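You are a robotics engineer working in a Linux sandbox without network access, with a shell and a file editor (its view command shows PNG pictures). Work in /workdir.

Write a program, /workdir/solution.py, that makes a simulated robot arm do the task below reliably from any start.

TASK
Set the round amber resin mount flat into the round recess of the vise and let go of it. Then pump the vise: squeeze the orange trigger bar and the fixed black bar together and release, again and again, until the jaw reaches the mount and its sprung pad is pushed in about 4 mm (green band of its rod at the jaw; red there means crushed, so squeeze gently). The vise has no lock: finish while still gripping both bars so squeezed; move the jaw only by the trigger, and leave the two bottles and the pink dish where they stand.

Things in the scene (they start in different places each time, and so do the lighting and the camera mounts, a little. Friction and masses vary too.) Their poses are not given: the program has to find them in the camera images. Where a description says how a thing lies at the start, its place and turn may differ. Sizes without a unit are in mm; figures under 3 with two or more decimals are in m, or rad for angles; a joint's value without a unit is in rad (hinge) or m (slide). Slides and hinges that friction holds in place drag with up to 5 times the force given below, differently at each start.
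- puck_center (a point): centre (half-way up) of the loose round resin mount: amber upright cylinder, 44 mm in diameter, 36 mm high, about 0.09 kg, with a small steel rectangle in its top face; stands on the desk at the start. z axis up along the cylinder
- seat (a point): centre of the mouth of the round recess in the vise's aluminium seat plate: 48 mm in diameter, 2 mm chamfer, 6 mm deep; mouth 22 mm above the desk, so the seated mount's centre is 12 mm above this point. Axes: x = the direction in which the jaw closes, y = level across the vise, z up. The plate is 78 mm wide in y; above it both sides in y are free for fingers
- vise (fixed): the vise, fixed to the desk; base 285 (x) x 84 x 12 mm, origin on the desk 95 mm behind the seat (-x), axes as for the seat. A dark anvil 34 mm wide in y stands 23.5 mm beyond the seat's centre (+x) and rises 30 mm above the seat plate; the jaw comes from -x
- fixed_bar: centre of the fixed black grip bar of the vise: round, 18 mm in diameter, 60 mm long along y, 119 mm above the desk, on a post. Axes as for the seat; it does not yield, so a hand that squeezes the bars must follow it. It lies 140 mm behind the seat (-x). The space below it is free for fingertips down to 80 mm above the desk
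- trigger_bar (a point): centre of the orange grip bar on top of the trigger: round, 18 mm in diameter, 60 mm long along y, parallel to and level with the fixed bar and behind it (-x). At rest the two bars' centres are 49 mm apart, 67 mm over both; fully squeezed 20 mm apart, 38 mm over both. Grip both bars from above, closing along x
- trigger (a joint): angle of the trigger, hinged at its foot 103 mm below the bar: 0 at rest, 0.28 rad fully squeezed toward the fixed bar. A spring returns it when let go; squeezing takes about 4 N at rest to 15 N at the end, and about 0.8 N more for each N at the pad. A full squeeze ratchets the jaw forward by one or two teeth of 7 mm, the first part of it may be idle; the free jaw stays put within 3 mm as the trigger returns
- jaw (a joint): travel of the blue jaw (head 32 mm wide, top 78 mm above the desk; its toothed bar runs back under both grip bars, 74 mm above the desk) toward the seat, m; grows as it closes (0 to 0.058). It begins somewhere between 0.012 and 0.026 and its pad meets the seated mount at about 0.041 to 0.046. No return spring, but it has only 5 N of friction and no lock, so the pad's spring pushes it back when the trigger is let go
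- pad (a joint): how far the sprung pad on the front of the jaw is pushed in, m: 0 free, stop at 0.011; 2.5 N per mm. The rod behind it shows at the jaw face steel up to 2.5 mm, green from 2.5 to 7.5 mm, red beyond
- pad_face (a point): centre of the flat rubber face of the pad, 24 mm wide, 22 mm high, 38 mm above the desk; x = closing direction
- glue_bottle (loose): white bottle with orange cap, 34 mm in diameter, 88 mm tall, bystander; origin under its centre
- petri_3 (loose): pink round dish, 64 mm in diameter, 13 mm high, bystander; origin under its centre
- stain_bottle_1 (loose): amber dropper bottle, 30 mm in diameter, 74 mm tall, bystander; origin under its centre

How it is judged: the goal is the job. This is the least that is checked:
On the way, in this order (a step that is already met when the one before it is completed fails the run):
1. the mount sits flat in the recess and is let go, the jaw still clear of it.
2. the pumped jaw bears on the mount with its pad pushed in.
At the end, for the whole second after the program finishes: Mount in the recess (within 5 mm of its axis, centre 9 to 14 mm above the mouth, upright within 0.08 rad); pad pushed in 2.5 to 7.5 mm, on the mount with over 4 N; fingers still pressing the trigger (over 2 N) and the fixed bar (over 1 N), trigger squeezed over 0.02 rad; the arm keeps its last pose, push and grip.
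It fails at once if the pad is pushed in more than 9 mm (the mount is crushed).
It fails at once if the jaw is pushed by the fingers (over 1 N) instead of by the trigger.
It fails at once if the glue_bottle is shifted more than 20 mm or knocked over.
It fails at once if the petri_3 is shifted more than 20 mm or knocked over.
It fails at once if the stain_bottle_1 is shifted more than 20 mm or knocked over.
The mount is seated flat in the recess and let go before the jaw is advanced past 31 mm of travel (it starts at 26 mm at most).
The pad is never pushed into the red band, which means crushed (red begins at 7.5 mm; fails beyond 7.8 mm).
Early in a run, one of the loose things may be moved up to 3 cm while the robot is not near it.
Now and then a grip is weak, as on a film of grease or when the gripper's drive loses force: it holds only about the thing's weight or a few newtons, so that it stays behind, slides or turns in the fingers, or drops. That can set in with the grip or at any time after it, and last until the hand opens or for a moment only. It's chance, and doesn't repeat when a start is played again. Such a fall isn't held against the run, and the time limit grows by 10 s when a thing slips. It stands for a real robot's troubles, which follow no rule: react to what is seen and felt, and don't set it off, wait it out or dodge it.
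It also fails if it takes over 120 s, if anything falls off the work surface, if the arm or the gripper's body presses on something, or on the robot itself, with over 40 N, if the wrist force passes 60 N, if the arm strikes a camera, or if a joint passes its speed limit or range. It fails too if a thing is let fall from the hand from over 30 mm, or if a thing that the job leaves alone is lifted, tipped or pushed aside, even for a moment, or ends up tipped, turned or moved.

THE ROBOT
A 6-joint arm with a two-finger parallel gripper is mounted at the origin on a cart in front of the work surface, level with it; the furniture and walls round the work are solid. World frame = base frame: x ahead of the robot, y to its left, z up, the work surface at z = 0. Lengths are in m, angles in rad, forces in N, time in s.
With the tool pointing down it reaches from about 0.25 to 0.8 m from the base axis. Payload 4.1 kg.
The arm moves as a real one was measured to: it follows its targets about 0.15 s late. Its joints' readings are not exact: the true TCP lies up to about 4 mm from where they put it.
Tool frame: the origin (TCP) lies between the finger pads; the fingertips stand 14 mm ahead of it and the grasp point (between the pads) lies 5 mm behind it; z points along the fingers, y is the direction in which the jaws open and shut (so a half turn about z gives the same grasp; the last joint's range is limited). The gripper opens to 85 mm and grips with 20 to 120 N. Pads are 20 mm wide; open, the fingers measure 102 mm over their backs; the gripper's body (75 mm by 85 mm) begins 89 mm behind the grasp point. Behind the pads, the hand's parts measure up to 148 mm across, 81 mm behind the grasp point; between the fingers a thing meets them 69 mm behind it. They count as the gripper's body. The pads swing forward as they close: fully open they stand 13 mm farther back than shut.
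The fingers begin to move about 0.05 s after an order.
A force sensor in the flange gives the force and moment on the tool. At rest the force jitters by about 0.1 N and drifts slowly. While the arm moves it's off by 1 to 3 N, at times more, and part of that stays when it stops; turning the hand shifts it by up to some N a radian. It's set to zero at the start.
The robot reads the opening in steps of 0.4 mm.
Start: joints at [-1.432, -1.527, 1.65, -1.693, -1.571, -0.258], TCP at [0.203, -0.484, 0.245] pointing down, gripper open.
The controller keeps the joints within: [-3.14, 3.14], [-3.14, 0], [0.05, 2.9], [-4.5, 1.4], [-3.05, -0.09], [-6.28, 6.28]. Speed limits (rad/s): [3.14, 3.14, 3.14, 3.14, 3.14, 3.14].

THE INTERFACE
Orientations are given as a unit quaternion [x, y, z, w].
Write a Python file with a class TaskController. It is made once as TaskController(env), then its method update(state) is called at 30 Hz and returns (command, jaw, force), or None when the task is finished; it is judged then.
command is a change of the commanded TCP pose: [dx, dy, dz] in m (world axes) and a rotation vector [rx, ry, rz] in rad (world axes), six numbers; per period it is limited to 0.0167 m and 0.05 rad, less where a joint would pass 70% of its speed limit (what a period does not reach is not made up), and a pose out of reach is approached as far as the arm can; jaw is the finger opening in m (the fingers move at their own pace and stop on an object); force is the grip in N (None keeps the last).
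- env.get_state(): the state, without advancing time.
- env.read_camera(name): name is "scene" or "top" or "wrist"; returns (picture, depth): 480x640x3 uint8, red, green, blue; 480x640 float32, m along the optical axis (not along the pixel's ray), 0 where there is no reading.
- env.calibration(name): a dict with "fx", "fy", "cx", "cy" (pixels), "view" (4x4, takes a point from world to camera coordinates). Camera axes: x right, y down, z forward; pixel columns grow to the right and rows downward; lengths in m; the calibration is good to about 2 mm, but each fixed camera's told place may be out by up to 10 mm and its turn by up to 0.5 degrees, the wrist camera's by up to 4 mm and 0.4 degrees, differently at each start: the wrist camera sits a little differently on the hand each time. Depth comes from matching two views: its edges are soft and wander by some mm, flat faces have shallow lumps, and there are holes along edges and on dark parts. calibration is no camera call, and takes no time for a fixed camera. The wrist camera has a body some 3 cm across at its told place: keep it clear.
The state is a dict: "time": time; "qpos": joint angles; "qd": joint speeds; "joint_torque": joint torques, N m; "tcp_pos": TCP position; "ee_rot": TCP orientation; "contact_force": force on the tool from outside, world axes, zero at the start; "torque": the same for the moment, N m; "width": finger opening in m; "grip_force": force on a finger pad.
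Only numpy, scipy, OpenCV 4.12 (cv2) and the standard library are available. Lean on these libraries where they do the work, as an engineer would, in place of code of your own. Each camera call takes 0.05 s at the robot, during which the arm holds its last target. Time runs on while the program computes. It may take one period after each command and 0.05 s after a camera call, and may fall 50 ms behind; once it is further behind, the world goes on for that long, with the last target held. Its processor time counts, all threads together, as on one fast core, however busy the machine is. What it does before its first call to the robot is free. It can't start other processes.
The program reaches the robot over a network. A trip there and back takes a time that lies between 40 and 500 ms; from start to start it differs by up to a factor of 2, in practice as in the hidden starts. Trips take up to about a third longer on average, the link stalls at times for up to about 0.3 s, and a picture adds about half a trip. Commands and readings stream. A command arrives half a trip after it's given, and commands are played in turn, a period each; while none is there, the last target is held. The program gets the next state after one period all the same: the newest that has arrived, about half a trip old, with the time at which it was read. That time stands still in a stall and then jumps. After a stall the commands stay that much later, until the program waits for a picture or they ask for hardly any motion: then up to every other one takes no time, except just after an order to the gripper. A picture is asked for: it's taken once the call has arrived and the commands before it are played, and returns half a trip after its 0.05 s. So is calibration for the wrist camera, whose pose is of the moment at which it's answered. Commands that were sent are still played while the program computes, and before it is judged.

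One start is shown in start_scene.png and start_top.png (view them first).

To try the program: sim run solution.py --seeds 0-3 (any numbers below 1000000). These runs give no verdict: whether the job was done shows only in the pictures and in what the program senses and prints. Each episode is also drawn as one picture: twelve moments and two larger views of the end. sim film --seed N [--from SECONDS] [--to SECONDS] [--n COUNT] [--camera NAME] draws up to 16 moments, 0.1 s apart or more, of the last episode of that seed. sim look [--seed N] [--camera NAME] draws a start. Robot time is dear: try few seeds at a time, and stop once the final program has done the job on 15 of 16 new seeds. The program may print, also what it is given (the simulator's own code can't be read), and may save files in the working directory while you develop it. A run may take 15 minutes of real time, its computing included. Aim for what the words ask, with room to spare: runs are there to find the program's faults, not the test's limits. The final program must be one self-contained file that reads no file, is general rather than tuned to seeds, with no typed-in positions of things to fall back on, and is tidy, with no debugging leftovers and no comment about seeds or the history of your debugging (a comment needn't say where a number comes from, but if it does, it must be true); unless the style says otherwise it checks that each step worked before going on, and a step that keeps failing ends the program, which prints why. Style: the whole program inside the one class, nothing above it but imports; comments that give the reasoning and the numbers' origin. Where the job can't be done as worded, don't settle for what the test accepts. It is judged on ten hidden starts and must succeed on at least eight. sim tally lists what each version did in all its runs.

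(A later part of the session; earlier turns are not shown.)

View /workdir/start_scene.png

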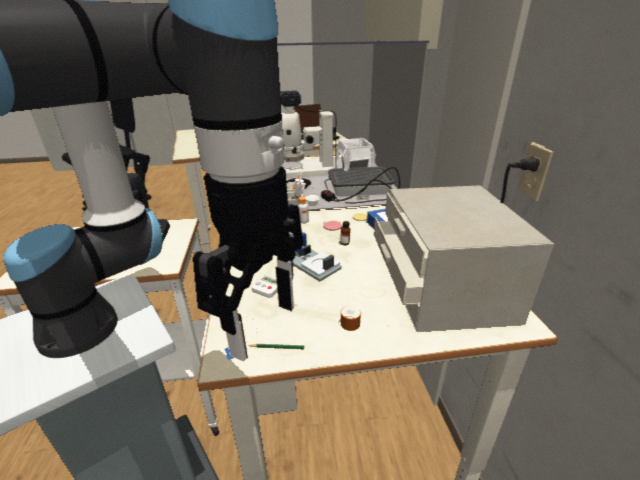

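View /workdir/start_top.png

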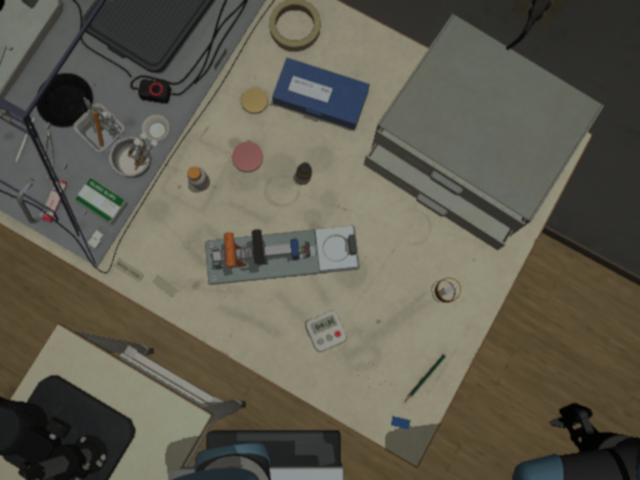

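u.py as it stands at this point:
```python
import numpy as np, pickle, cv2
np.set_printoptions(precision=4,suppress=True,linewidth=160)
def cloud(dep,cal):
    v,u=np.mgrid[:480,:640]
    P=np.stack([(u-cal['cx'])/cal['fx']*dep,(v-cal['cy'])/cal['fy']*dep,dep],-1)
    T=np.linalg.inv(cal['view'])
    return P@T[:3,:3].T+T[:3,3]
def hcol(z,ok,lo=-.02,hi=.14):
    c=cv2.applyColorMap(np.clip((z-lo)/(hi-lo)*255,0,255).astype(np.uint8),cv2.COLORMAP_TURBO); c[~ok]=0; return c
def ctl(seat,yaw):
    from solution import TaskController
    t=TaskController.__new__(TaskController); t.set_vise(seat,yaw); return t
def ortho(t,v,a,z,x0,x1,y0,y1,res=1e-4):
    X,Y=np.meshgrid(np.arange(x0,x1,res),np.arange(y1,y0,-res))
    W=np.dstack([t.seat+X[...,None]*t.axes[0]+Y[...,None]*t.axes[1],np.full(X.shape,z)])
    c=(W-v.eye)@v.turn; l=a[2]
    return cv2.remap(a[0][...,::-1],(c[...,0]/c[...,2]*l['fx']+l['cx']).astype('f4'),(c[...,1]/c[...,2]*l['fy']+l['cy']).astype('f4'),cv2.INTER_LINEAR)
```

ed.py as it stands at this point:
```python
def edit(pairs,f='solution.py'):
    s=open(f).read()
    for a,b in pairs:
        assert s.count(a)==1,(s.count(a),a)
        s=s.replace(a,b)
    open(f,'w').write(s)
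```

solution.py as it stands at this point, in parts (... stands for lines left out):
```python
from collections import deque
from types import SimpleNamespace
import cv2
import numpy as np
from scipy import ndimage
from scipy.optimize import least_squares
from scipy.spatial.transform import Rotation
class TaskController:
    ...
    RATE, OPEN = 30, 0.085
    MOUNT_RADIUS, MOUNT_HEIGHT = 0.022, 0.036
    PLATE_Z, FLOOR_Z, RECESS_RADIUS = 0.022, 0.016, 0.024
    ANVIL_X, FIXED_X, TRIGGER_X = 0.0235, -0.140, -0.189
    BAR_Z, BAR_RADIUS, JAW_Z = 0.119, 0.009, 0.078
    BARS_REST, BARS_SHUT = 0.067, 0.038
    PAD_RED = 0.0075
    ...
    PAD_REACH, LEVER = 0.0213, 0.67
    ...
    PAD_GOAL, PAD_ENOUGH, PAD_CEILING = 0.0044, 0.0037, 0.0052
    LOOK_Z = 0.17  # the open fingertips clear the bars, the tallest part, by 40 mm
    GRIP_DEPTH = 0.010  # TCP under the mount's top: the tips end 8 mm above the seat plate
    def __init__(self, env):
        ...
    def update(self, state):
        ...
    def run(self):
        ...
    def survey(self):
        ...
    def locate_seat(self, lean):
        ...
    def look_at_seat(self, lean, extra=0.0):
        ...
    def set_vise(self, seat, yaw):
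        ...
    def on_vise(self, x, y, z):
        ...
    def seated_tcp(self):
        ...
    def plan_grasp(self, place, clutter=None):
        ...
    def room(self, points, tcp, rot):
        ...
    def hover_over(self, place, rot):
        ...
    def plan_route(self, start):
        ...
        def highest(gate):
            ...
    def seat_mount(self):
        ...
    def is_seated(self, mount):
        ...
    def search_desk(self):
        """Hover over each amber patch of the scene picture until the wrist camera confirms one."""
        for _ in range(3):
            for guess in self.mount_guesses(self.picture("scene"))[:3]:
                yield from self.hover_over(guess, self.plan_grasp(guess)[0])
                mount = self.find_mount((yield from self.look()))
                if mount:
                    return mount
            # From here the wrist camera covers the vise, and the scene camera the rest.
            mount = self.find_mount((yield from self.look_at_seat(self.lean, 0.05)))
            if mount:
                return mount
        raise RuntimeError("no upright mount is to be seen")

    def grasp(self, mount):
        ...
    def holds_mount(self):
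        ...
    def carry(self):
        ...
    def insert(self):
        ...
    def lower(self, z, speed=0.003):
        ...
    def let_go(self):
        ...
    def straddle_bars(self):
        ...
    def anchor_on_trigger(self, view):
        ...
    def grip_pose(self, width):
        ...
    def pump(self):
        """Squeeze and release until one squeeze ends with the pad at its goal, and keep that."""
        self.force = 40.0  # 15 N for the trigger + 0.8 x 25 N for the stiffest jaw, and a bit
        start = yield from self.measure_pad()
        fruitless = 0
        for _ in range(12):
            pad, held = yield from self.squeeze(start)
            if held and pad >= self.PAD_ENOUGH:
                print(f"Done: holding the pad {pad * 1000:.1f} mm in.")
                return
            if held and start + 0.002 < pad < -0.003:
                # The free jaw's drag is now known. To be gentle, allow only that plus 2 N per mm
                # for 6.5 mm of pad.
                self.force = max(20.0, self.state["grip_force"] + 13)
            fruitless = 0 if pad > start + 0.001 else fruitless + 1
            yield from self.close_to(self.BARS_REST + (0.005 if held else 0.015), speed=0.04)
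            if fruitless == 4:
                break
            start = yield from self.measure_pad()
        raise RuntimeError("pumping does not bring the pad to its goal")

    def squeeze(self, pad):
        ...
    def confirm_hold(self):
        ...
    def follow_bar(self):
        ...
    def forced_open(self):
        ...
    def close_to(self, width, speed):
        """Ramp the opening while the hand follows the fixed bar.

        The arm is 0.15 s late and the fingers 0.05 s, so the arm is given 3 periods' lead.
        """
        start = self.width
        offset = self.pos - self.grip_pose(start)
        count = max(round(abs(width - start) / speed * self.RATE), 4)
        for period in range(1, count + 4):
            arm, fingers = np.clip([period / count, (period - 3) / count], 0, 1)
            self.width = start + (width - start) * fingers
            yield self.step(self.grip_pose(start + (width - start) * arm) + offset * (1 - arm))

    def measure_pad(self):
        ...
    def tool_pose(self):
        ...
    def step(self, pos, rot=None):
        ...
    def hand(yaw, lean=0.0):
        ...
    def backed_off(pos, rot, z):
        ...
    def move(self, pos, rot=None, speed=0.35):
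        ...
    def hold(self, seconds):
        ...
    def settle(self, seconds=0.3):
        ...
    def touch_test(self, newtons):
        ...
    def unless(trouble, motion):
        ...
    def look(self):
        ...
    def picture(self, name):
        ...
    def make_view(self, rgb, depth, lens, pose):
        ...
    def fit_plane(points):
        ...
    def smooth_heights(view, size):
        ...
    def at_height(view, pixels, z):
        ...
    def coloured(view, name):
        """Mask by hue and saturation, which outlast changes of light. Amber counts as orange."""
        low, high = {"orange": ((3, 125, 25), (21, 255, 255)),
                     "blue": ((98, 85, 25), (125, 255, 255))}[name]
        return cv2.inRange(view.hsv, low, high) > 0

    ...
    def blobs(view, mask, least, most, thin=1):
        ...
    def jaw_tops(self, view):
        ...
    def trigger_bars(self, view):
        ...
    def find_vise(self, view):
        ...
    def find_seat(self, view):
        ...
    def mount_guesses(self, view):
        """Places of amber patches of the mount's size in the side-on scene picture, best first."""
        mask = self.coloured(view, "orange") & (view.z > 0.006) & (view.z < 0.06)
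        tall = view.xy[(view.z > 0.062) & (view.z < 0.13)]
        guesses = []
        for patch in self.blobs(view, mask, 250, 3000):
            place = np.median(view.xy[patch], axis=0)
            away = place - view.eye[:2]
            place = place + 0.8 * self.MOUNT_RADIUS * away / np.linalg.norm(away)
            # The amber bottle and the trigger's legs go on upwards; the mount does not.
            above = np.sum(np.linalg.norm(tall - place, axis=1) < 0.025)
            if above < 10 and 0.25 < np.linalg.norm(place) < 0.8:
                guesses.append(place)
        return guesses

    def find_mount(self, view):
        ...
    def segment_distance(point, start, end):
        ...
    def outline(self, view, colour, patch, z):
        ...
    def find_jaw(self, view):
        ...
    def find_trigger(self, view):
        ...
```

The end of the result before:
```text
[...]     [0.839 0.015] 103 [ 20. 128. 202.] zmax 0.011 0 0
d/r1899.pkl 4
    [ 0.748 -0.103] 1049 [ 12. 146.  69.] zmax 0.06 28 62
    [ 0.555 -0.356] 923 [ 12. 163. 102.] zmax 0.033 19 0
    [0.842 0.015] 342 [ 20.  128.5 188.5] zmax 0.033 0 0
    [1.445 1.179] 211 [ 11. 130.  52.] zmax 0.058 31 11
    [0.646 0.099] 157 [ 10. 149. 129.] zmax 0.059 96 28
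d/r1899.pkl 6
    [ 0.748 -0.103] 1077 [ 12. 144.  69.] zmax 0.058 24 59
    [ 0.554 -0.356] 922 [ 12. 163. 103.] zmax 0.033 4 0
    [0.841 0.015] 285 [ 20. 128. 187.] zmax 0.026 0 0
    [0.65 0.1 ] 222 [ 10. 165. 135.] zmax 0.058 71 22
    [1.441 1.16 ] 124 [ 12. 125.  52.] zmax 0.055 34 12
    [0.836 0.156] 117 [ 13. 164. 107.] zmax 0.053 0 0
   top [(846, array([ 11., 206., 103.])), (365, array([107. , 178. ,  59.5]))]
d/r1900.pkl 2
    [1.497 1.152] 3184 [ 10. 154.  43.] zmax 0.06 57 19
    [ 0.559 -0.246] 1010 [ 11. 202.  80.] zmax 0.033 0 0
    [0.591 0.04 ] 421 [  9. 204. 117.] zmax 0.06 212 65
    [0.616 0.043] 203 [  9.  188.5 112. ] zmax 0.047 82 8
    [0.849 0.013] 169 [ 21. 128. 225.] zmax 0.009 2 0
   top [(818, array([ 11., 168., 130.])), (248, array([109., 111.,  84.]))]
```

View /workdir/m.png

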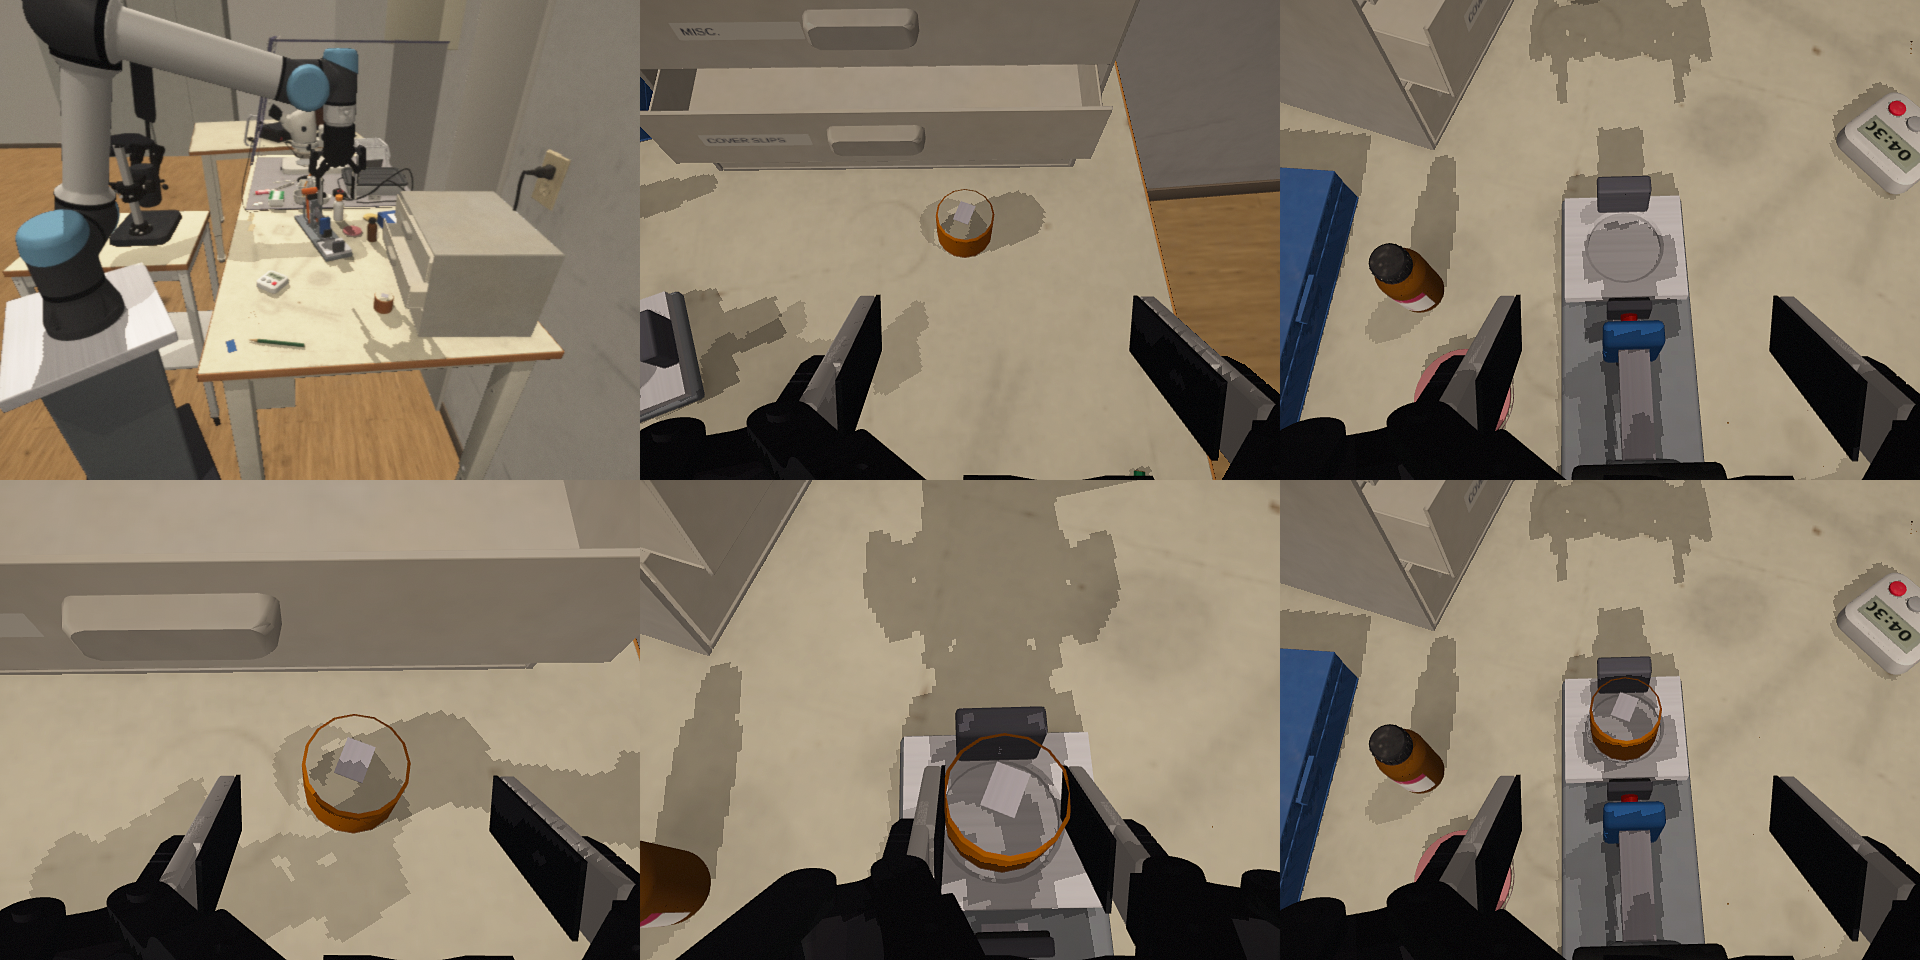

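```bash
cd /workdir; cat > a7.py <<'E'
from u import *
import glob
for f in sorted(glob.glob('d/r*.pkl')):
    sh,L,seat,yaw=pickle.load(open(f,'rb')); t=ctl(seat,yaw)
    v=t.make_view(*sh[-1][1]); p=t.jaw_tops(v)[0]
    out=[]
    for S in (60,70,85,100,115):
        t.coloured=lambda v,n:cv2.inRange(v.hsv,(98,S,25),(125,255,255))>0
        j=t.find_jaw(v); out.append(j and round(float(j*1e3+41.8),2))
    del t.coloured
    desk=v.hsv[abs(v.z)<.002]
    res=[]
    for S in (80,100,125,150):
        t.coloured=lambda v,n:cv2.inRange(v.hsv,(3,S,25),(19,255,255))>0
        res.append(''.join('x' if t.find_mount(t.make_view(*a)) else '.' for st,a in sh[3:9] if 500<a[2]['fx']<600))
    print(f,np.median(v.hsv[p],0),out,'desk',np.median(desk,0),np.percentile(desk[:,1],99),res)
E
python3 a7.py
```

```text
d/r1269.pkl [108. 192.  72.] [3.78, 3.77, 3.76, 3.76, 3.76] desk [ 20.  40. 188.] 51.0 ['xxxxxx', 'xxxxxx', 'xxxxxx', 'xxxxxx']
d/r1270.pkl [106. 182. 164.] [2.95, 2.95, 2.95, 2.95, 2.82] desk [ 21.  35. 210.] 48.0 ['xxxxx.', 'xxxxx.', 'xxxxx.', 'xxxxx.']
d/r1368.pkl [106. 184. 159.] [4.03, 4.03, 4.03, 4.01, 3.9] desk [ 30.  20. 205.] 47.0 ['xxxxxx', 'xxxxxx', 'xxxxxx', 'xxxxxx']
d/r1369.pkl [106. 182. 185.] [4.2, 4.2, 4.2, 4.18, 4.08] desk [ 27.  35. 208.] 80.66999999999825 ['xxxxxx', 'xxxxxx', 'xxxxxx', 'xxxxxx']
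d/r1370.pkl [106. 185. 167.] [4.25, 4.25, 4.24, 4.23, 4.12] desk [ 20.  35. 208.] 50.0 ['xxxxxx', 'xxxxxx', 'xxxxxx', 'xxxxxx']
d/r1486.pkl [107. 194. 130.] [4.06, 4.06, 4.06, 4.06, 3.92] desk [ 26.  24. 182.] 56.0 ['x.xxxx', 'x.xxxx', 'x.xxxx', 'x.xxxx']
d/r1894.pkl [106. 179. 147.] [4.08, 4.06, 4.05, 3.98, 3.95] desk [ 20.  34. 214.] 60.0 ['xxxxxx', 'xxxxxx', 'xxxxxx', 'xxxxxx']
d/r1897.pkl [106. 185. 170.] [4.31, 4.31, 4.31, 4.3, 4.17] desk [ 20.  33. 216.] 46.0 ['xxxxxx', 'xxxxxx', 'xxxxxx', 'xxxxxx']
d/r1899.pkl [106. 176. 116.] [4.11, 4.11, 4.11, 4.02, 4.01] desk [ 20.  51. 213.] 64.0 ['..x.', '..x.', '..x.', '..x.']
d/r1900.pkl [107. 184.  82.] [4.34, 4.32, 4.28, 4.23, 4.22] desk [ 19.  43. 212.] 58.0 ['xxxxxx', 'xxxxxx', 'xxxxxx', 'xxxxxx']
```

```bash
cd /workdir; python3 - <<'E'
from ed import edit
edit([
('(3, 125, 25), (21, 255, 255)','(3, 100, 25), (19, 255, 255)'),
('(98, 85, 25)','(98, 70, 25)'),
('(view.z > 0.006) & (view.z < 0.06)','(view.z > 0.008) & (view.z < 0.06)'),
('tall = view.xy[(view.z > 0.062) & (view.z < 0.13)]','tall = view.xy[(view.z > 0.047) & (view.z < 0.07)]'),
('''            if above < 10 and 0.25 < np.linalg.norm(place) < 0.8:
                guesses.append(place)
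        return guesses
''','''            if 0.25 < np.linalg.norm(place) < 0.8:  # within reach
                guesses.append((above > 8, place))
        return [place for _, place in sorted(guesses, key=lambda guess: guess[0])]
'''),
('self.picture("scene"))[:3]','self.picture("scene"))[:2]'),
])
E
python3 - <<'E'
from u import *
import glob
for f in sorted(glob.glob('d/r*.pkl')):
    sh,L,seat,yaw=pickle.load(open(f,'rb')); t=ctl(seat,yaw)
    s,y=t.find_vise(t.make_view(*sh[0][1])); print(s-seat,round(y-yaw,3),t.mount_guesses(t.make_view(*sh[2][1])))
E
cat > part_inj.txt <<'E'

Dbg=TaskController
class TaskController(Dbg):
    n_carry=0; n_ins=0; over=None; done=False; t0=None
    def carry(s):
        s.n_carry+=1
        if s.n_carry==1:
            s.width=.05; yield from s.hold(.4)
            for c in super().carry():
                if s.pos[2]>.0725: s.width=.03
                yield c
            return False
        return (yield from super().carry())
    def insert(s):
        s.n_ins+=1; seat=s.seat
        if s.n_ins==1: s.seat=s.on_vise(-.007,.003,0)[:2]
        yield from super().insert(); s.seat=seat
    def squeeze(s,pad):
        if pad>-.009 and not s.done: s.over=True; s.done=True
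        r=yield from super().squeeze(pad); s.over=None; return r
    def update(s,st):
        r=super().update(st)
        if r and s.over and r[1]<.056: return r[0],.08,r[2]
        return r
E
cat solution.py part_dbg.txt part_inj.txt > inj.py; sim run inj.py --seeds 8
```

```text
[-0.0004 -0.0066] 0.009 [array([ 0.4693, -0.2238]), array([ 0.6975, -0.1637]), array([0.6536, 0.066 ])]
[-0.0007 -0.0064] -0.02 [array([ 0.4367, -0.2448]), array([ 0.7369, -0.1359]), array([0.5814, 0.0463])]
[-0.0063 -0.0063] -0.026 [array([ 0.4486, -0.2252]), array([ 0.7315, -0.138 ]), array([0.652 , 0.0561])]
[ 0.0006 -0.0102] -0.028 [array([ 0.426 , -0.3241]), array([0.5027, 0.1798]), array([ 0.7493, -0.1347])]
[-0.0127 -0.0051] -0.014 [array([ 0.43  , -0.2788]), array([ 0.7342, -0.1362]), array([0.6621, 0.0509])]
[-0.0045 -0.006 ] 0.01 [array([ 0.5292, -0.386 ]), array([ 0.6992, -0.0793]), array([0.5228, 0.0691])]
[-0.0018 -0.0089] 0.008 [array([ 0.5835, -0.2257]), array([ 0.7451, -0.1362]), array([0.5872, 0.0804])]
[ 0.0019 -0.0052] 0.006 [array([ 0.4388, -0.2623]), array([ 0.722 , -0.1252]), array([ 0.5706, -0.0083])]
[-0.0069 -0.0156] -0.019 [array([ 0.555 , -0.3543]), array([ 0.7481, -0.1028]), array([0.6497, 0.1002])]
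[-0.0023 -0.0125] 0.011 [array([ 0.5591, -0.2456]), array([0.5913, 0.0413]), array([0.6158, 0.042 ])]
seed 8: ran (61.55 s, 0.7 s of it while the program computed)
  peaks (forces smoothed over 0.04 s; joint_speed as a share of its limit): {'wrist_N': 19.97, 'joint_speed': 0.42}
  printed:
    4.7 seat [ 0.5607 -0.0263] [ 0.5555 -0.0411] -1.414
    5.2 plan [ 0.4813 -0.3333] [  0. -81.] 0.03
    8.0 mount [ 0.4803 -0.3289] seat [ 286.3 -126.7] hand [-4.5 -0.3] top 36.2 z 170.0 [ 0.   -0.02] w 84.9 g 0.0
    8.0 plan [ 0.4803 -0.3289] [  0. -81.] 0.03
    10.1 mount [ 0.4803 -0.3284] seat [ 285.8 -126.6] hand [-0.5  0.1] top 36.2 z 61.2 [ 0.02 -0.  ] w 84.9 g 0.0
    13.8 route [-0.008 -0.1  ] 0.022
    The grip on the mount gave way.
    15.8 mount [ 0.4816 -0.3284] seat [ 286.  -125.4] hand [0.2 1.2] top 36.3 z 170.0 [ 0.01 -0.02] w 84.9 g 0.0
    The mount is not seated; taking it again.
    15.8 plan [ 0.4816 -0.3284] [  0. -81.] 0.03
    17.8 mount [ 0.4815 -0.3284] seat [ 286.  -125.5] hand [ 0.  -0.1] top 36.2 z 61.3 [ 0.02 -0.03] w 84.9 g 0.0
    21.2 route [-0.008 -0.1  ] 0.022
    25.2 mount [ 0.5609 -0.018 ] seat [-1.2 -1.6] hand [-0.2  1.4] top 82.6 z 73.0 [ 0. -0.] w 42.1 g 26.2
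    27.1 mount [ 0.5627 -0.0186] seat [-0.3  0.1] hand [0.1 1.6] top 61.0 z 51.4 [-0.   -0.01] w 42.1 g 26.2
    30.9 mount [ 0.56   -0.0287] seat [ 2.3 -1. ] hand [10.  -2.4] top 52.2 z 170.0 [ 0.01 -0.05] w 84.9 g 0.0
    The mount is seated and released.
    38.2 pad -31.10 w 84.9/85.0 g 0.0/40 give -0.01 -0.01
    42.2 pad -20.54 w 38.4/38.0 g 15.8/40 give -0.43 0.47
    44.1 pad -20.53 w 72.0/72.0 g 0.0/29 give -0.01 -0.00
    47.4 pad -6.56 w 38.4/38.0 g 16.9/29 give -0.16 0.40
    49.2 pad -6.59 w 72.0/72.0 g 0.0/30 give -0.00 -0.01
    51.6 pad -4.26 w 80.1/49.4 g 1.7/30 give -0.41 -0.20
    The grip on the bars is weak.
    53.4 pad -2.45 w 81.9/82.0 g 0.0/30 give 0.00 -0.01
    56.2 pad -2.45 w 55.7/55.6 g 8.1/30 give 0.36 0.21
    58.0 pad 2.76 w 44.6/44.2 g 19.8/30 give -0.43 0.44
    59.1 pad 4.00 w 42.1/41.7 g 23.3/30 give -0.25 0.49
    60.0 pad 3.94 w 42.1/41.7 g 23.5/30 give -0.12 0.49
    Done: holding the pad 3.9 mm in.
    /workdir/d/r2048.pkl
seed 8 drawn, picture: /workdir/pics/film_16_8.png
1 run
```

```bash
cd /workdir; python3 - <<'E'
from ed import edit
edit([
('''            yield from self.close_to(self.BARS_REST + (0.005 if held else 0.015), speed=0.04)
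''','''            # Open from where the fingers are, lest a grip that recovers snaps shut first.
            self.width = max(self.width, self.state["width"])
            yield from self.close_to(self.BARS_REST + 0.005 if held else self.OPEN, speed=0.04)
'''),
('''        count = max(round(abs(width - start) / speed * self.RATE), 4)
''','''        travel = abs(width - start) + 2 * np.linalg.norm(offset)
        count = max(round(travel / speed * self.RATE), 4)
'''),
('''                print(f"Done: holding the pad {pad * 1000:.1f} mm in.")
''','''                print(f"Done: the pad is {pad * 1000:.1f} mm in, the bars are held at "
                      f"{self.state['width'] * 1000:.0f} mm with {self.state['grip_force']:.0f} N.")
'''),
])
s=open('solution.py').read().replace('close_to','ramp_width'); open('solution.py','w').write(s)
E
sed -i 's/close_to/ramp_width/' part_dbg.txt
cat solution.py part_dbg.txt part_inj.txt | sed 's/EPI=False/EPI=True/; s/n_carry=0/n_carry=1/; s/on_vise(-.007,.003,0)/on_vise(-.010,-.006,0)/' > inj.py; sim run inj.py --seeds 20 | tee o.txt
python3 - <<'E'
from u import *
import re
f=re.findall(r'/workdir/d/r\d+.pkl',open('o.txt').read())[0]
sh,L,seat,yaw=pickle.load(open(f,'rb')); t=ctl(seat,yaw)
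a=sh[-3][1]; v=t.make_view(*a); o=ortho(t,v,a,.043,-.064,.0,-.024,.024).copy()[:480,:640]
h=cv2.cvtColor(o,cv2.COLOR_BGR2HSV); g=(h[...,0]>45)&(h[...,0]<85)&(h[...,1]>100); n=g.sum(1); print('pad by rod',7.5-np.median(n[n>5])/10)
cv2.imwrite('m.png',np.hstack([sh[7][1][0][...,::-1],sh[9][1][0][...,::-1],o]))
E
```

View /workdir/m.png

```text
seed 20: ran (58.38 s, 0.4 s of it while the program computed)
  peaks (forces smoothed over 0.04 s; joint_speed as a share of its limit): {'wrist_N': 12.64, 'joint_speed': 0.42}
  printed:
    4.4 seat [ 0.5802 -0.0561] [ 0.5772 -0.0643] -1.563
    4.8 plan [ 0.3977 -0.2633] [  0. -90.] 0.03
    7.2 mount [ 0.4012 -0.2565] seat [ 199.  -180.6] hand [-6.7  3.6] top 36.4 z 170.0 [ 0.05 -0.02] w 84.9 g 0.0
    7.2 plan [ 0.4012 -0.2565] [  0. -90.] 0.03
    9.2 mount [ 0.4012 -0.2561] seat [ 198.6 -180.6] hand [-0.4  0. ] top 36.2 z 61.4 [-0.   -0.01] w 84.9 g 0.0
    12.2 route [-0.008 -0.1  ] 0.022
    15.5 mount [ 0.5793 -0.0477] seat [1.6 5.2] hand [-0.4 -0.8] top 82.2 z 73.0 [-0.01 -0.02] w 42.1 g 25.5
    17.4 mount [ 0.5743 -0.0461] seat [-0.1  0.1] hand [ 0.1 -0.7] top 61.0 z 51.8 [-0.   -0.02] w 42.1 g 25.5
    20.9 mount [ 0.5817 -0.0576] seat [1.5 1.4] hand [12.2  6.8] top 52.2 z 170.0 [-0.03  0.  ] w 84.9 g 0.0
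    The mount is seated and released.
    27.7 pad -22.92 w 84.9/85.0 g 0.0/40 give 0.00 0.00
    31.6 pad -13.50 w 38.4/38.0 g 16.4/40 give -0.42 0.34
    33.4 pad -13.55 w 72.0/72.0 g 0.0/29 give 0.00 0.00
    36.5 pad -0.33 w 39.5/39.0 g 17.5/29 give -0.15 0.38
    37.5 pad 0.30 w 38.4/38.0 g 18.5/29 give -0.08 0.38
    39.3 pad 0.24 w 72.0/72.0 g 0.0/29 give 0.01 -0.00
    40.9 pad 0.93 w 59.8/59.6 g 15.9/29 give 0.13 0.39
    42.1 pad 2.37 w 80.1/54.4 g 0.0/29 give 0.00 -0.00
    The grip on the bars is weak.
    43.5 pad 2.36 w 84.9/85.0 g 0.0/29 give 0.00 -0.01
    45.8 pad 2.41 w 62.7/62.8 g 6.8/29 give 0.43 0.25
    46.9 pad 2.44 w 58.7/58.6 g 6.8/29 give 0.10 0.21
    48.0 pad 3.51 w 55.0/54.5 g 17.7/29 give -0.46 0.38
    49.0 pad 4.10 w 53.5/53.1 g 19.9/29 give -0.21 0.36
    49.9 pad 4.04 w 53.5/53.1 g 20.0/29 give -0.11 0.36
    Done: the pad is 4.0 mm in, the bars are held at 54 mm with 20 N.
    51.6 pad 3.99 w 80.1/80.0 g 0.0/29 give 0.00 -0.01
    56.9 pad 4.01 w 84.9/85.0 g 0.0/29 give 0.00 0.02
    /workdir/d/r2087.pkl
seed 20 drawn, picture: /workdir/pics/film_17_20.png
1 run
pad by rod 3.9
```

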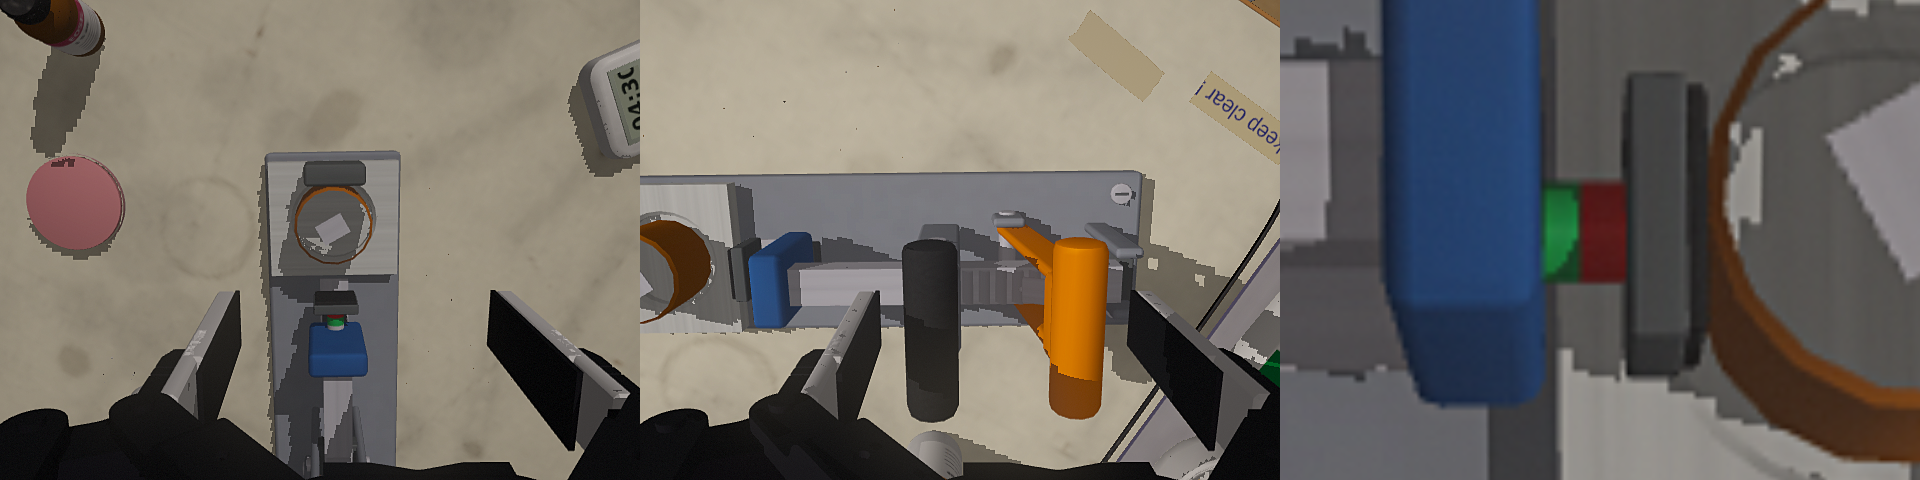

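```bash
cd /workdir; sed -n 1,440p solution.py; awk 'length>100{print FILENAME": "FNR}' solution.py
```

```text
from collections import deque
from types import SimpleNamespace

import cv2
import numpy as np
from scipy import ndimage
from scipy.optimize import least_squares
from scipy.spatial.transform import Rotation


class TaskController:
    """Seat the resin mount in the vise, then pump the jaw until its pad is 4 mm in.

    The fixed cameras only say where to look. All that needs a millimetre is a difference between
    two things seen by the wrist camera, so that its mounting error and the arm's cancel. The link
    is too slow for a fast feedback loop, so the robot makes a move that is safe whatever happens,
    stops, and measures. The steps are generators that yield one command per period.

    Lengths are in m. "Vise coordinates" start at the seat, with x the way the jaw closes.
    """

    # From the task description.
    RATE, OPEN = 30, 0.085
    MOUNT_RADIUS, MOUNT_HEIGHT = 0.022, 0.036
    PLATE_Z, FLOOR_Z, RECESS_RADIUS = 0.022, 0.016, 0.024
    ANVIL_X, FIXED_X, TRIGGER_X = 0.0235, -0.140, -0.189
    BAR_Z, BAR_RADIUS, JAW_Z = 0.119, 0.009, 0.078
    BARS_REST, BARS_SHUT = 0.067, 0.038
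    PAD_RED = 0.0075

    # From the jaw's blue outline to the free pad's face, calibrated on close-ups of the rod's
    # bands; and the jaw's travel per unit of closing of the fingers, measured in wrist pictures.
    PAD_REACH, LEVER = 0.0213, 0.67

    # The pad: aim, least that will do, and the most that a step into the unknown may give.
    PAD_GOAL, PAD_ENOUGH, PAD_CEILING = 0.0044, 0.0037, 0.0052
    LOOK_Z = 0.17  # the open fingertips clear the bars, the tallest part, by 40 mm
    GRIP_DEPTH = 0.010  # TCP under the mount's top: the tips end 8 mm above the seat plate

    def __init__(self, env):
        self.env = env
        self.state = env.get_state()
        self.pos = np.array(self.state["tcp_pos"], dtype=float)  # pos, rot: as commanded
        self.rot = Rotation.from_quat(self.state["ee_rot"])
        self.width, self.force = self.OPEN, 25.0  # ample for a mount that weighs 0.9 N
        # The orders that a reading may still answer to: a slow trip plus a stall.
        self.recent_widths = deque([self.OPEN], maxlen=self.RATE + 6)
        self.lens = self.hand_eye = None  # wrist camera
        self.seat = self.yaw = self.axes = None  # vise
        self.obstacles = None  # points, n x 3
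        self.lean = None  # of the hand when it measured the seat
        self.mid_grip = None  # a point midway between the pads, in wrist camera coordinates
        self.bar_face = None  # outer side of the fixed bar, in the arm's own coordinates
        self.steps = self.run()

    def update(self, state):
        self.state = state
        try:
            command = next(self.steps)
        except StopIteration:
            return None
        except RuntimeError as reason:
            print(f"Giving up: {reason}.")
            return None
        self.recent_widths.append(self.width)
        return command, self.width, self.force

    def run(self):
        self.lens = self.env.calibration("wrist")
        self.hand_eye = np.linalg.inv(self.lens["view"] @ self.tool_pose())
        self.survey()
        yield from self.locate_seat(lean=0.0)
        yield from self.seat_mount()
        yield from self.straddle_bars()
        yield from self.pump()

    # ---------------------------------------------------------------- finding the vise

    def survey(self):
        """Take the vise's rough pose and a map of what is in the way from the top camera."""
        for _ in range(3):
            view = self.picture("top")
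            found = self.find_vise(view)
            if found:
                break
        else:
            raise RuntimeError("the top camera does not show the vise")
        self.set_vise(*found)
        # Only things taller than the mount, so that it is no obstacle to itself.
        z = self.smooth_heights(view, 3)
        tall = (z > 0.045) & (z < 0.23) & np.isfinite(view.z)
        self.obstacles = np.c_[view.xy[tall], z[tall]]

    def locate_seat(self, lean):
        """Measure the recess with the hand turned as it will be when it holds the mount there."""
        for extra in (0.0, 0.02, 0.04):
            seat = self.find_seat((yield from self.look_at_seat(lean, extra)))
            if seat is not None:
                self.obstacles[:, :2] += seat - self.seat  # the map shares the rough seat's error
                self.set_vise(seat, self.yaw)
                self.lean = lean
                return
        raise RuntimeError("the wrist camera does not show the recess")

    def look_at_seat(self, lean, extra=0.0):
        rot = self.hand(self.yaw, lean)
        yield from self.move(self.backed_off(self.seated_tcp(), rot, self.LOOK_Z + extra), rot)
        return (yield from self.look())

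    def set_vise(self, seat, yaw):
        self.seat, self.yaw = seat, yaw
        self.axes = np.array([[np.cos(yaw), np.sin(yaw)], [-np.sin(yaw), np.cos(yaw)]])

    def on_vise(self, x, y, z):
        return np.array([*(self.seat + np.array([x, y]) @ self.axes), z])

    def seated_tcp(self):
        return self.on_vise(0, 0, self.FLOOR_Z + self.MOUNT_HEIGHT - self.GRIP_DEPTH)

    # ---------------------------------------------------------------- keeping clear

    def plan_grasp(self, place, clutter=None):
        """The hand's (orientation, lean, room) for taking a mount that stands at `place`.

        The mount is round, so any heading will do. The hand may also lean back about its closing
        axis, away from furniture: the pads stay vertical, and it keeps that lean into the vise.
        Low `clutter` only concerns the fingertips, so a third as much room is enough for it.
        """
        tcp = np.array([*place, self.MOUNT_HEIGHT - self.GRIP_DEPTH])
        x, y = ((self.obstacles[:, :2] - self.seat) @ self.axes.T).T
        furniture = self.obstacles[(self.obstacles[:, 2] > 0.1) & ((x > 0) | (abs(y) > 0.05))]
        in_vise = np.linalg.norm(place - self.seat) < 0.03
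        options = []
        for lean in np.radians([0, 12, 24, 34]):  # any more brings the body near the fixed bar
            at_seat = self.room(furniture, self.seated_tcp(), self.hand(self.yaw, lean))
            for turn in np.radians([0] if in_vise else np.arange(-100, 101, 10)):
                rot = self.hand(self.yaw + turn, lean)
                room = at_seat if in_vise else self.room(self.obstacles, tcp, rot)
                merit = room + at_seat - 0.004 * abs(turn) - 0.03 * lean
                if clutter is not None and not in_vise:
                    merit += min(self.room(clutter, tcp, rot), 0.01)
                options.append((merit, rot, lean, room))
        return max(options, key=lambda option: option[0])[1:]

    def room(self, points, tcp, rot):
        """Least gap to the hand on its way in along its axis, up to 30 mm: twice the map's error."""
        points = points[np.linalg.norm(points[:, :2] - tcp[:2], axis=1) < 0.2]
        local = rot.inv().apply(points - tcp)
        # Fingers, linkage, body and camera: centre x, half sizes, start behind the TCP.
        parts = [(0, 0.012, 0.052, -0.014), (0, 0.02, 0.074, 0.03), (0, 0.04, 0.045, 0.09),
                 (self.hand_eye[0, 3], 0.02, 0.035, 0.15)]
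        room = 0.03
        for centre, half_x, half_y, start in parts:
            gap = np.c_[abs(local[:, :2] - [centre, 0]) - [half_x, half_y], local[:, 2] + start]
            room = np.linalg.norm(np.maximum(gap, 0), axis=1).min(initial=room)
        return room

    def hover_over(self, place, rot):
        """Go to the start of the way in to a mount, above all that stands around it."""
        near = np.linalg.norm(self.obstacles[:, :2] - place, axis=1) < 0.11
        z = max(self.LOOK_Z, self.obstacles[near, 2].max(initial=0) + 0.01)
        yield from self.move(self.backed_off([*place, self.MOUNT_HEIGHT], rot, z), rot)

    def plan_route(self, start):
        """Waypoints to above the seat by a free side of the plate, and the highest thing crossed.

        The route ends 8 mm short of the seat's centre, about midway between anvil and pad.
        """
        end = self.on_vise(-0.008, 0, 0)[:2]
        if np.linalg.norm(start - self.seat) < 0.04:
            return [end], self.PLATE_Z

        def highest(gate):
            near = self.segment_distance(self.obstacles[:, :2], start, gate) < 0.04
            return self.obstacles[near, 2].max(initial=self.PLATE_Z)

        gate = min((end + y * self.axes[1] for y in (-0.075, 0.075, -0.1, 0.1)),
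                   key=lambda g: highest(g) + 0.1 * np.linalg.norm(g - start))
        return [gate, end], highest(gate)

    # ---------------------------------------------------------------- seating the mount

    def seat_mount(self):
        """Pick and place until the released mount is seen to sit flat, wherever a slip left it."""
        mount = yield from self.search_desk()
        for _ in range(5):
            if (yield from self.grasp(mount)) and (yield from self.carry()):
                yield from self.insert()
            yield from self.let_go()
            mount = self.find_mount((yield from self.look())) or (yield from self.search_desk())
            if self.is_seated(mount):
                print("The mount is seated and released.")
                return
            print("The mount is not seated; taking it again.")
        raise RuntimeError("the mount would not go into the recess")

    def is_seated(self, mount):
        """With one edge up on the chamfer, the middle of its top would be over 2 mm too high."""
        return (np.linalg.norm(mount.xy - self.seat) < 0.004
                and abs(mount.top - self.FLOOR_Z - self.MOUNT_HEIGHT) < 0.0015)

    def search_desk(self):
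        """Hover over each amber patch of the scene picture until the wrist camera confirms one."""
        for _ in range(3):
            for guess in self.mount_guesses(self.picture("scene"))[:2]:
                yield from self.hover_over(guess, self.plan_grasp(guess)[0])
                mount = self.find_mount((yield from self.look()))
                if mount:
                    return mount
            # From here the wrist camera covers the vise, and the scene camera the rest.
            mount = self.find_mount((yield from self.look_at_seat(self.lean, 0.05)))
            if mount:
                return mount
        raise RuntimeError("no upright mount is to be seen")

    def grasp(self, mount):
        """Grip the mount, after a last close look in case it was moved. True if it is held."""
        rot, lean, room = self.plan_grasp(mount.xy, mount.clutter)
        if room < 0.002:
            raise RuntimeError("the hand has no room round the mount")
        if lean != self.lean:
            yield from self.locate_seat(lean)
        yield from self.hover_over(mount.xy, rot)
        depth = self.GRIP_DEPTH - 0.007 * np.sin(lean)  # a leaning pad's corner dips
        aim = np.array([*mount.xy, mount.top - depth])
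        yield from self.move(self.backed_off(aim, rot, mount.top + 0.025), speed=0.25)
        mount = self.find_mount((yield from self.look()))
        if not mount or np.linalg.norm(mount.xy - aim[:2]) > 0.008:
            return False
        descent = self.move([*mount.xy, mount.top - depth], speed=0.06)
        if not (yield from self.unless(self.touch_test(12), descent)):
            return False
        self.width = 0.030
        yield from self.settle(0.6)  # the fingers close at about 145 mm/s
        return self.holds_mount()

    def holds_mount(self):
        """The soft pads read 42 mm on the 44 mm mount; without it they shut further."""
        return 0.039 < self.state["width"] < 0.05 and self.state["grip_force"] > 10

    def carry(self):
        """Bring the mount over the seat. True if it is still held.

        It hangs 25 mm above what it crosses: it can slide 22 mm before it leaves the fingers.
        """
        origin = self.pos
        hang = 0.025 + self.MOUNT_HEIGHT - self.GRIP_DEPTH
        lifted = self.backed_off(origin, self.rot, max(self.PLATE_Z + hang, origin[2] + 0.01))
        yield from self.move(lifted)
        yield from self.settle()
        # A leaning hand was in a tight spot: it backs out further before it sets off.
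        clear = lifted[:2] - 0.05 * self.rot.apply([0, 0, 1])[:2]
        if np.linalg.norm(origin[:2] - self.seat) < 0.1:
            clear = lifted[:2]
        route, ground = self.plan_route(clear)
        z = max(lifted[2], ground + hang)
        placing = self.hand(self.yaw, self.lean)
        legs = [(clear, self.rot), (route[0], self.rot)] + [(place, placing) for place in route]
        for place, rot in legs:
            if not self.holds_mount():
                print("The grip on the mount gave way.")
                if self.state["width"] < 0.035:
                    return False
                if place is clear:  # weak, but in the fingers: put it back and grip anew
                    yield from self.move(self.backed_off(origin, self.rot, origin[2] + 0.003),
                                         speed=0.04)
                    return False
            yield from self.move([*place, z], rot, speed=0.25)
        return True

    def insert(self):
        """Steer the mount, as seen in the fingers, to 3 mm over the mouth; then feel it down."""
        for bottom in (self.PLATE_Z + 0.003, self.FLOOR_Z):
            view = yield from self.look()
            mount = self.find_mount(view)
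            if self.state["width"] < 0.035:
                print("The mount slipped out.")
                return
            if mount:
                top = np.array([*mount.xy, mount.top])
                self.mid_grip = view.turn.T @ (top - view.eye)
                # Aim the foot if the mount has turned; slopes under 0.07 are depth noise.
                turned = np.linalg.norm(mount.slope) > 0.07
                axis = np.array([*(-mount.slope * turned), 1.0])
                foot = top - self.MOUNT_HEIGHT * axis / np.linalg.norm(axis)
            else:
                foot = self.pos + [0, 0, self.GRIP_DEPTH - self.MOUNT_HEIGHT]
            # A little short of the centre: that side has a chamfer, the other has the anvil.
            goal = self.pos + self.on_vise(-0.0006, 0, bottom) - foot
            yield from self.move([*goal[:2], self.pos[2]])
            if bottom == self.FLOOR_Z or not mount:
                yield from self.lower(goal[2] + self.FLOOR_Z - bottom)
                return
            yield from self.move(goal + [0, 0, self.MOUNT_RADIUS * np.hypot(*axis[:2])], speed=0.05)

    def lower(self, z, speed=0.003):
        """Sink to height z or until something bears, then take the load off.

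        The arm gives about 1 mm per 15 N, so at 3 mm/s even a second's delay stays under 60 N.
        """
        touched = self.touch_test(4)
        while self.pos[2] > z and not touched():
            yield self.step(self.pos - [0, 0, speed / self.RATE])
        if not touched():
            yield from self.settle()
        if touched():
            yield from self.move([*self.pos[:2], self.state["tcp_pos"][2]])

    def let_go(self):
        """Open by just 9 mm a side, as a bottle may stand close, and back out."""
        self.width = max(self.width, 0.062)
        yield from self.hold(0.4)
        yield from self.move(self.backed_off(self.pos, self.rot, max(self.LOOK_Z, self.pos[2])))
        self.width = self.OPEN

    # ---------------------------------------------------------------- pumping

    def straddle_bars(self):
        """Lower the open fingers round both bars, turned so that the camera is near the jaw."""
        middle = (self.FIXED_X + self.TRIGGER_X) / 2
        for _ in range(4):
            yield from self.move(self.on_vise(middle, 0, self.LOOK_Z),
                                 self.hand(self.yaw - np.pi / 2))
            view = yield from self.look()
            found = self.find_vise(view)
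            if not found:
                continue
            self.set_vise(*found)
            if not self.anchor_on_trigger(view):
                continue
            # Where the camera saw the held mount is where the fingers' middle really is.
            error = 0.0
            if self.mid_grip is not None:
                error = (view.eye + view.turn @ self.mid_grip - self.pos)[:2] @ self.axes[0]
            sink = 0.0015  # how far a loaded finger was found to give
            self.bar_face = self.on_vise(self.FIXED_X + self.BAR_RADIUS - sink - error, 0,
                                         self.BAR_Z)
            goal = self.grip_pose(self.BARS_REST)
            yield from self.move(goal + [0, 0, 0.022], self.hand(self.yaw - np.pi / 2))
            yield from self.settle()
            touched = self.touch_test(8)
            yield from self.unless(touched, self.move(goal, speed=0.04))
            if not touched():
                view = yield from self.look()
                if not touched() and self.anchor_on_trigger(view):
                    return
            yield from self.move([*self.pos[:2], self.LOOK_Z])
        raise RuntimeError("the fingers could not be set round the bars")

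    def anchor_on_trigger(self, view):
        """Tie vise coordinates to the resting trigger as this view shows it. True if it does."""
        trigger = self.find_trigger(view)
        if trigger is not None:
            self.set_vise(self.on_vise(trigger[0] - self.TRIGGER_X, trigger[1], 0)[:2], self.yaw)
        return trigger is not None

    def grip_pose(self, width):
        """TCP that keeps one pad still on the fixed bar, its tip 12 mm under the bar's axis.

        The tips stand 14 mm ahead when shut and swing back as they open. A cubic stands in for
        that arc, scaled by trial so that the pads drag little on the bars.
        """
        width = min(width, self.BARS_REST)
        tip = 0.014 - 0.0148 * (width / self.OPEN) ** 3
        return self.bar_face + [*(-self.axes[0] * width / 2), tip - 0.012]

    def pump(self):
        """Squeeze and release until one squeeze ends with the pad at its goal, and keep that."""
        self.force = 40.0  # 15 N for the trigger + 0.8 x 25 N for the stiffest jaw, and a bit
        start = yield from self.measure_pad()
        fruitless = 0
        for _ in range(12):
            pad, held = yield from self.squeeze(start)
            if held and pad >= self.PAD_ENOUGH:
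                print(f"Done: the pad is {pad * 1000:.1f} mm in, the bars are held at "
                      f"{self.state['width'] * 1000:.0f} mm with {self.state['grip_force']:.0f} N.")
                return
            if held and start + 0.002 < pad < -0.003:
                # The free jaw's drag is now known. To be gentle, allow only that plus 2 N per mm
                # for 6.5 mm of pad.
                self.force = max(20.0, self.state["grip_force"] + 13)
            fruitless = 0 if pad > start + 0.001 else fruitless + 1
            # Open from where the fingers are, lest a grip that recovers snaps shut first.
            self.width = max(self.width, self.state["width"])
            yield from self.ramp_width(self.BARS_REST + 0.005 if held else self.OPEN, speed=0.04)
            if fruitless == 4:
                break
            start = yield from self.measure_pad()
        raise RuntimeError("pumping does not bring the pad to its goal")

    def squeeze(self, pad):
        """One squeeze, to the pad's goal or the trigger's end: (pad, whether the grip held).

        When the pawl will bite is not known, so each step is only as long as would be safe if
        it bit at once. Far from the mount that is a whole stroke.
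        """
        start, biting, stalls = pad, False, 0
        while stalls < 4:
            aim = self.PAD_GOAL if biting else max(self.PAD_CEILING, pad + 0.0008)
            width = min(self.width, self.BARS_REST) - (aim - pad) / self.LEVER
            width = max(width, self.BARS_SHUT)
            if not (yield from self.unless(self.forced_open, self.ramp_width(width, speed=0.016))):
                print("The grip on the bars gave way.")
                return pad, False
            pad = yield from self.measure_pad()
            biting = pad > start + 0.0003  # pictures of a jaw at rest agree to 0.1 mm
            if self.state["width"] > width + 0.0015:
                if self.state["grip_force"] < 0.6 * self.force:
                    print("The grip on the bars is weak.")
                    return pad, False
                if pad < self.PAD_ENOUGH:
                    self.force += 3
                    stalls += 1
                    self.width = self.state["width"]
                    continue
                self.width = self.state["width"] - 0.0005
            else:
                self.follow_bar()
            if biting and pad >= self.PAD_ENOUGH:
                pad, held = yield from self.confirm_hold()
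                if pad >= self.PAD_ENOUGH or not held:
                    return pad, held
            if width < self.BARS_SHUT + 0.0005:
                return pad, biting
        return pad, False

    def confirm_hold(self):
        """Even out the grip, and check that both fingers press and the pad stays: (pad, held)."""
        for _ in range(3):
            yield from self.move(self.grip_pose(self.width))
            pad = yield from self.measure_pad()
            if self.state["width"] > self.width + 0.002:
                break
            # The grip reading is the pads' mean; their difference bends the arm, 9 N per mm.
            uneven = 9000 * abs((self.state["tcp_pos"] - self.pos)[:2] @ self.axes[0])
            if self.state["grip_force"] - uneven / 2 > 6:
                return pad, True
            self.follow_bar()
        return pad, False

solution.py: 146
```

```bash
cd /workdir; python3 - <<'E'
from ed import edit
s=open('solution.py').read()
a=s.index('    def holds_mount(self)'); b=s.index('    def let_go(self)')
s=s[:a]+'''    def holds_mount(self):
        """The soft pads read 42 mm on the 44 mm mount."""
        return 0.039 < self.state["width"] < 0.05 and self.state["grip_force"] > 10

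    def hand_empty(self):
        return self.state["width"] < 0.037

    def carry(self):
        """Bring the mount over the seat. True if it is still in the fingers.

        It hangs 25 mm above what it crosses: it can slide 22 mm before it leaves the fingers.
        """
        origin = self.pos
        hang = 0.025 + self.MOUNT_HEIGHT - self.GRIP_DEPTH
        lifted = self.backed_off(origin, self.rot, max(self.PLATE_Z + hang, origin[2] + 0.01))
        yield from self.move(lifted)
        yield from self.settle()
        if not self.holds_mount():
            print("The grip gave way on lifting the mount.")
            if not self.hand_empty():  # set it down rather than let it fall
                back = self.backed_off(origin, self.rot, origin[2] + 0.002)
                touched = self.touch_test(6)
                yield from self.unless(lambda: touched() or self.hand_empty(),
                                       self.move(back, speed=0.015))
            return False
        start = lifted[:2]
        if np.linalg.norm(origin[:2] - self.seat) > 0.1:
            # A leaning hand is in a tight spot: it backs out further before it sets off.
            start = start - 0.05 * self.rot.apply([0, 0, 1])[:2]
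        route, ground = self.plan_route(start)
        z = max(lifted[2], ground + hang)
        # The hand turns only once it is beside the plate, away from the furniture.
        placing = self.hand(self.yaw, self.lean)
        legs = [(start, self.rot), (route[0], self.rot)] + [(place, placing) for place in route]
        for place, rot in legs:
            yield from self.move([*place, z], rot, speed=0.25)
            if self.hand_empty():
                print("The mount slipped out on the way.")
                return False
        return True

    def insert(self):
        """Steer the mount, as seen in the fingers, to 3 mm over the mouth; then feel it down."""
        foot = np.array([0, 0, self.GRIP_DEPTH - self.MOUNT_HEIGHT])  # from the TCP, as gripped
        for bottom, speed in ((self.PLATE_Z + 0.003, 0.006), (self.FLOOR_Z, 0.003)):
            view = yield from self.look()
            mount = self.find_mount(view)
            if self.hand_empty() or (mount and np.linalg.norm(mount.xy - self.pos[:2]) > 0.02):
                print("The mount slipped out near the seat.")
                return
            if mount:
                top = np.array([*mount.xy, mount.top])
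                self.mid_grip = view.turn.T @ (top - view.eye)
                # Aim the foot if the mount has turned; slopes under 0.07 are depth noise.
                turned = np.linalg.norm(mount.slope) > 0.07
                axis = np.array([*(-mount.slope * turned), 1.0])
                foot = top - self.MOUNT_HEIGHT * axis / np.linalg.norm(axis) - self.pos
            # A little short of the centre: that side has a chamfer, the other has the anvil.
            goal = self.on_vise(-0.0006, 0, bottom) - foot
            yield from self.move([*goal[:2], max(goal[2], self.pos[2])])
            yield from self.lower(goal[2], speed)

    def lower(self, z, speed):
        """Sink to height z, or until the mount bears or is lost; then take the load off.

        The arm was measured to give about 1 mm per 15 N, so at 3 mm/s a contact that is noticed
        a whole second late still stays under the wrist's 60 N.
        """
        touched = self.touch_test(4)
        while self.pos[2] > z and not touched() and not self.hand_empty():
            yield self.step(self.pos - [0, 0, speed / self.RATE])
        if not touched():
            yield from self.settle()
        if touched():
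            yield from self.move([*self.pos[:2], self.state["tcp_pos"][2]])

'''+s[b:]
open('solution.py','w').write(s)
edit([
('''so the robot makes a move that is safe whatever happens,
    stops, and measures. The''','''so the robot makes a move of a safe length, stops,
    and measures. The'''),
('''"""Least gap to the hand on its way in along its axis, up to 30 mm: twice the map's error."""''','''"""Least gap to the hand as it comes in along its axis; 30 mm counts as plenty."""'''),
('''            if 0.25 < np.linalg.norm(place) < 0.8:  # within reach
                guesses.append((above > 8, place))
        return [place for _, place in sorted(guesses, key=lambda guess: guess[0])]
''','''            if above < 8 and 0.25 < np.linalg.norm(place) < 0.8:  # and within the arm's reach
                guesses.append(place)
        return guesses
'''),
('side-on scene picture, best first','side-on scene picture'),
])
E
awk 'length>100{print FILENAME": "FNR}' solution.py; rm -f d/r12*.pkl; sim run solution.py --seeds 100-103
```

```text
seed 100: ran (50.03 s, 0.38 s of it while the program computed)
  peaks (forces smoothed over 0.04 s; joint_speed as a share of its limit): {'wrist_N': 8.82, 'joint_speed': 0.41}
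  printed:
    The mount is seated and released.
    Done: the pad is 4.0 mm in, the bars are held at 53 mm with 21 N.
seed 101: ran (52.95 s, 0.43 s of it while the program computed)
  peaks (forces smoothed over 0.04 s; joint_speed as a share of its limit): {'wrist_N': 8.39, 'joint_speed': 0.45}
  printed:
    The mount is seated and released.
    Done: the pad is 4.2 mm in, the bars are held at 42 mm with 24 N.
seed 102: ran (49.07 s, 0.42 s of it while the program computed)
  peaks (forces smoothed over 0.04 s; joint_speed as a share of its limit): {'wrist_N': 9.69, 'joint_speed': 0.41}
  printed:
    The mount is seated and released.
    Done: the pad is 4.3 mm in, the bars are held at 41 mm with 27 N.
seed 103: ran (52.75 s, 0.37 s of it while the program computed)
  peaks (forces smoothed over 0.04 s; joint_speed as a share of its limit): {'wrist_N': 10.03, 'joint_speed': 0.41}
  printed:
    The mount is seated and released.
    Done: the pad is 4.1 mm in, the bars are held at 54 mm with 19 N.
seed 100 drawn, picture: /workdir/pics/film_21_100.png
seed 101 drawn, picture: /workdir/pics/film_21_101.png
seed 102 drawn, picture: /workdir/pics/film_21_102.png
seed 103 drawn, picture: /workdir/pics/film_21_103.png
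4 run
```

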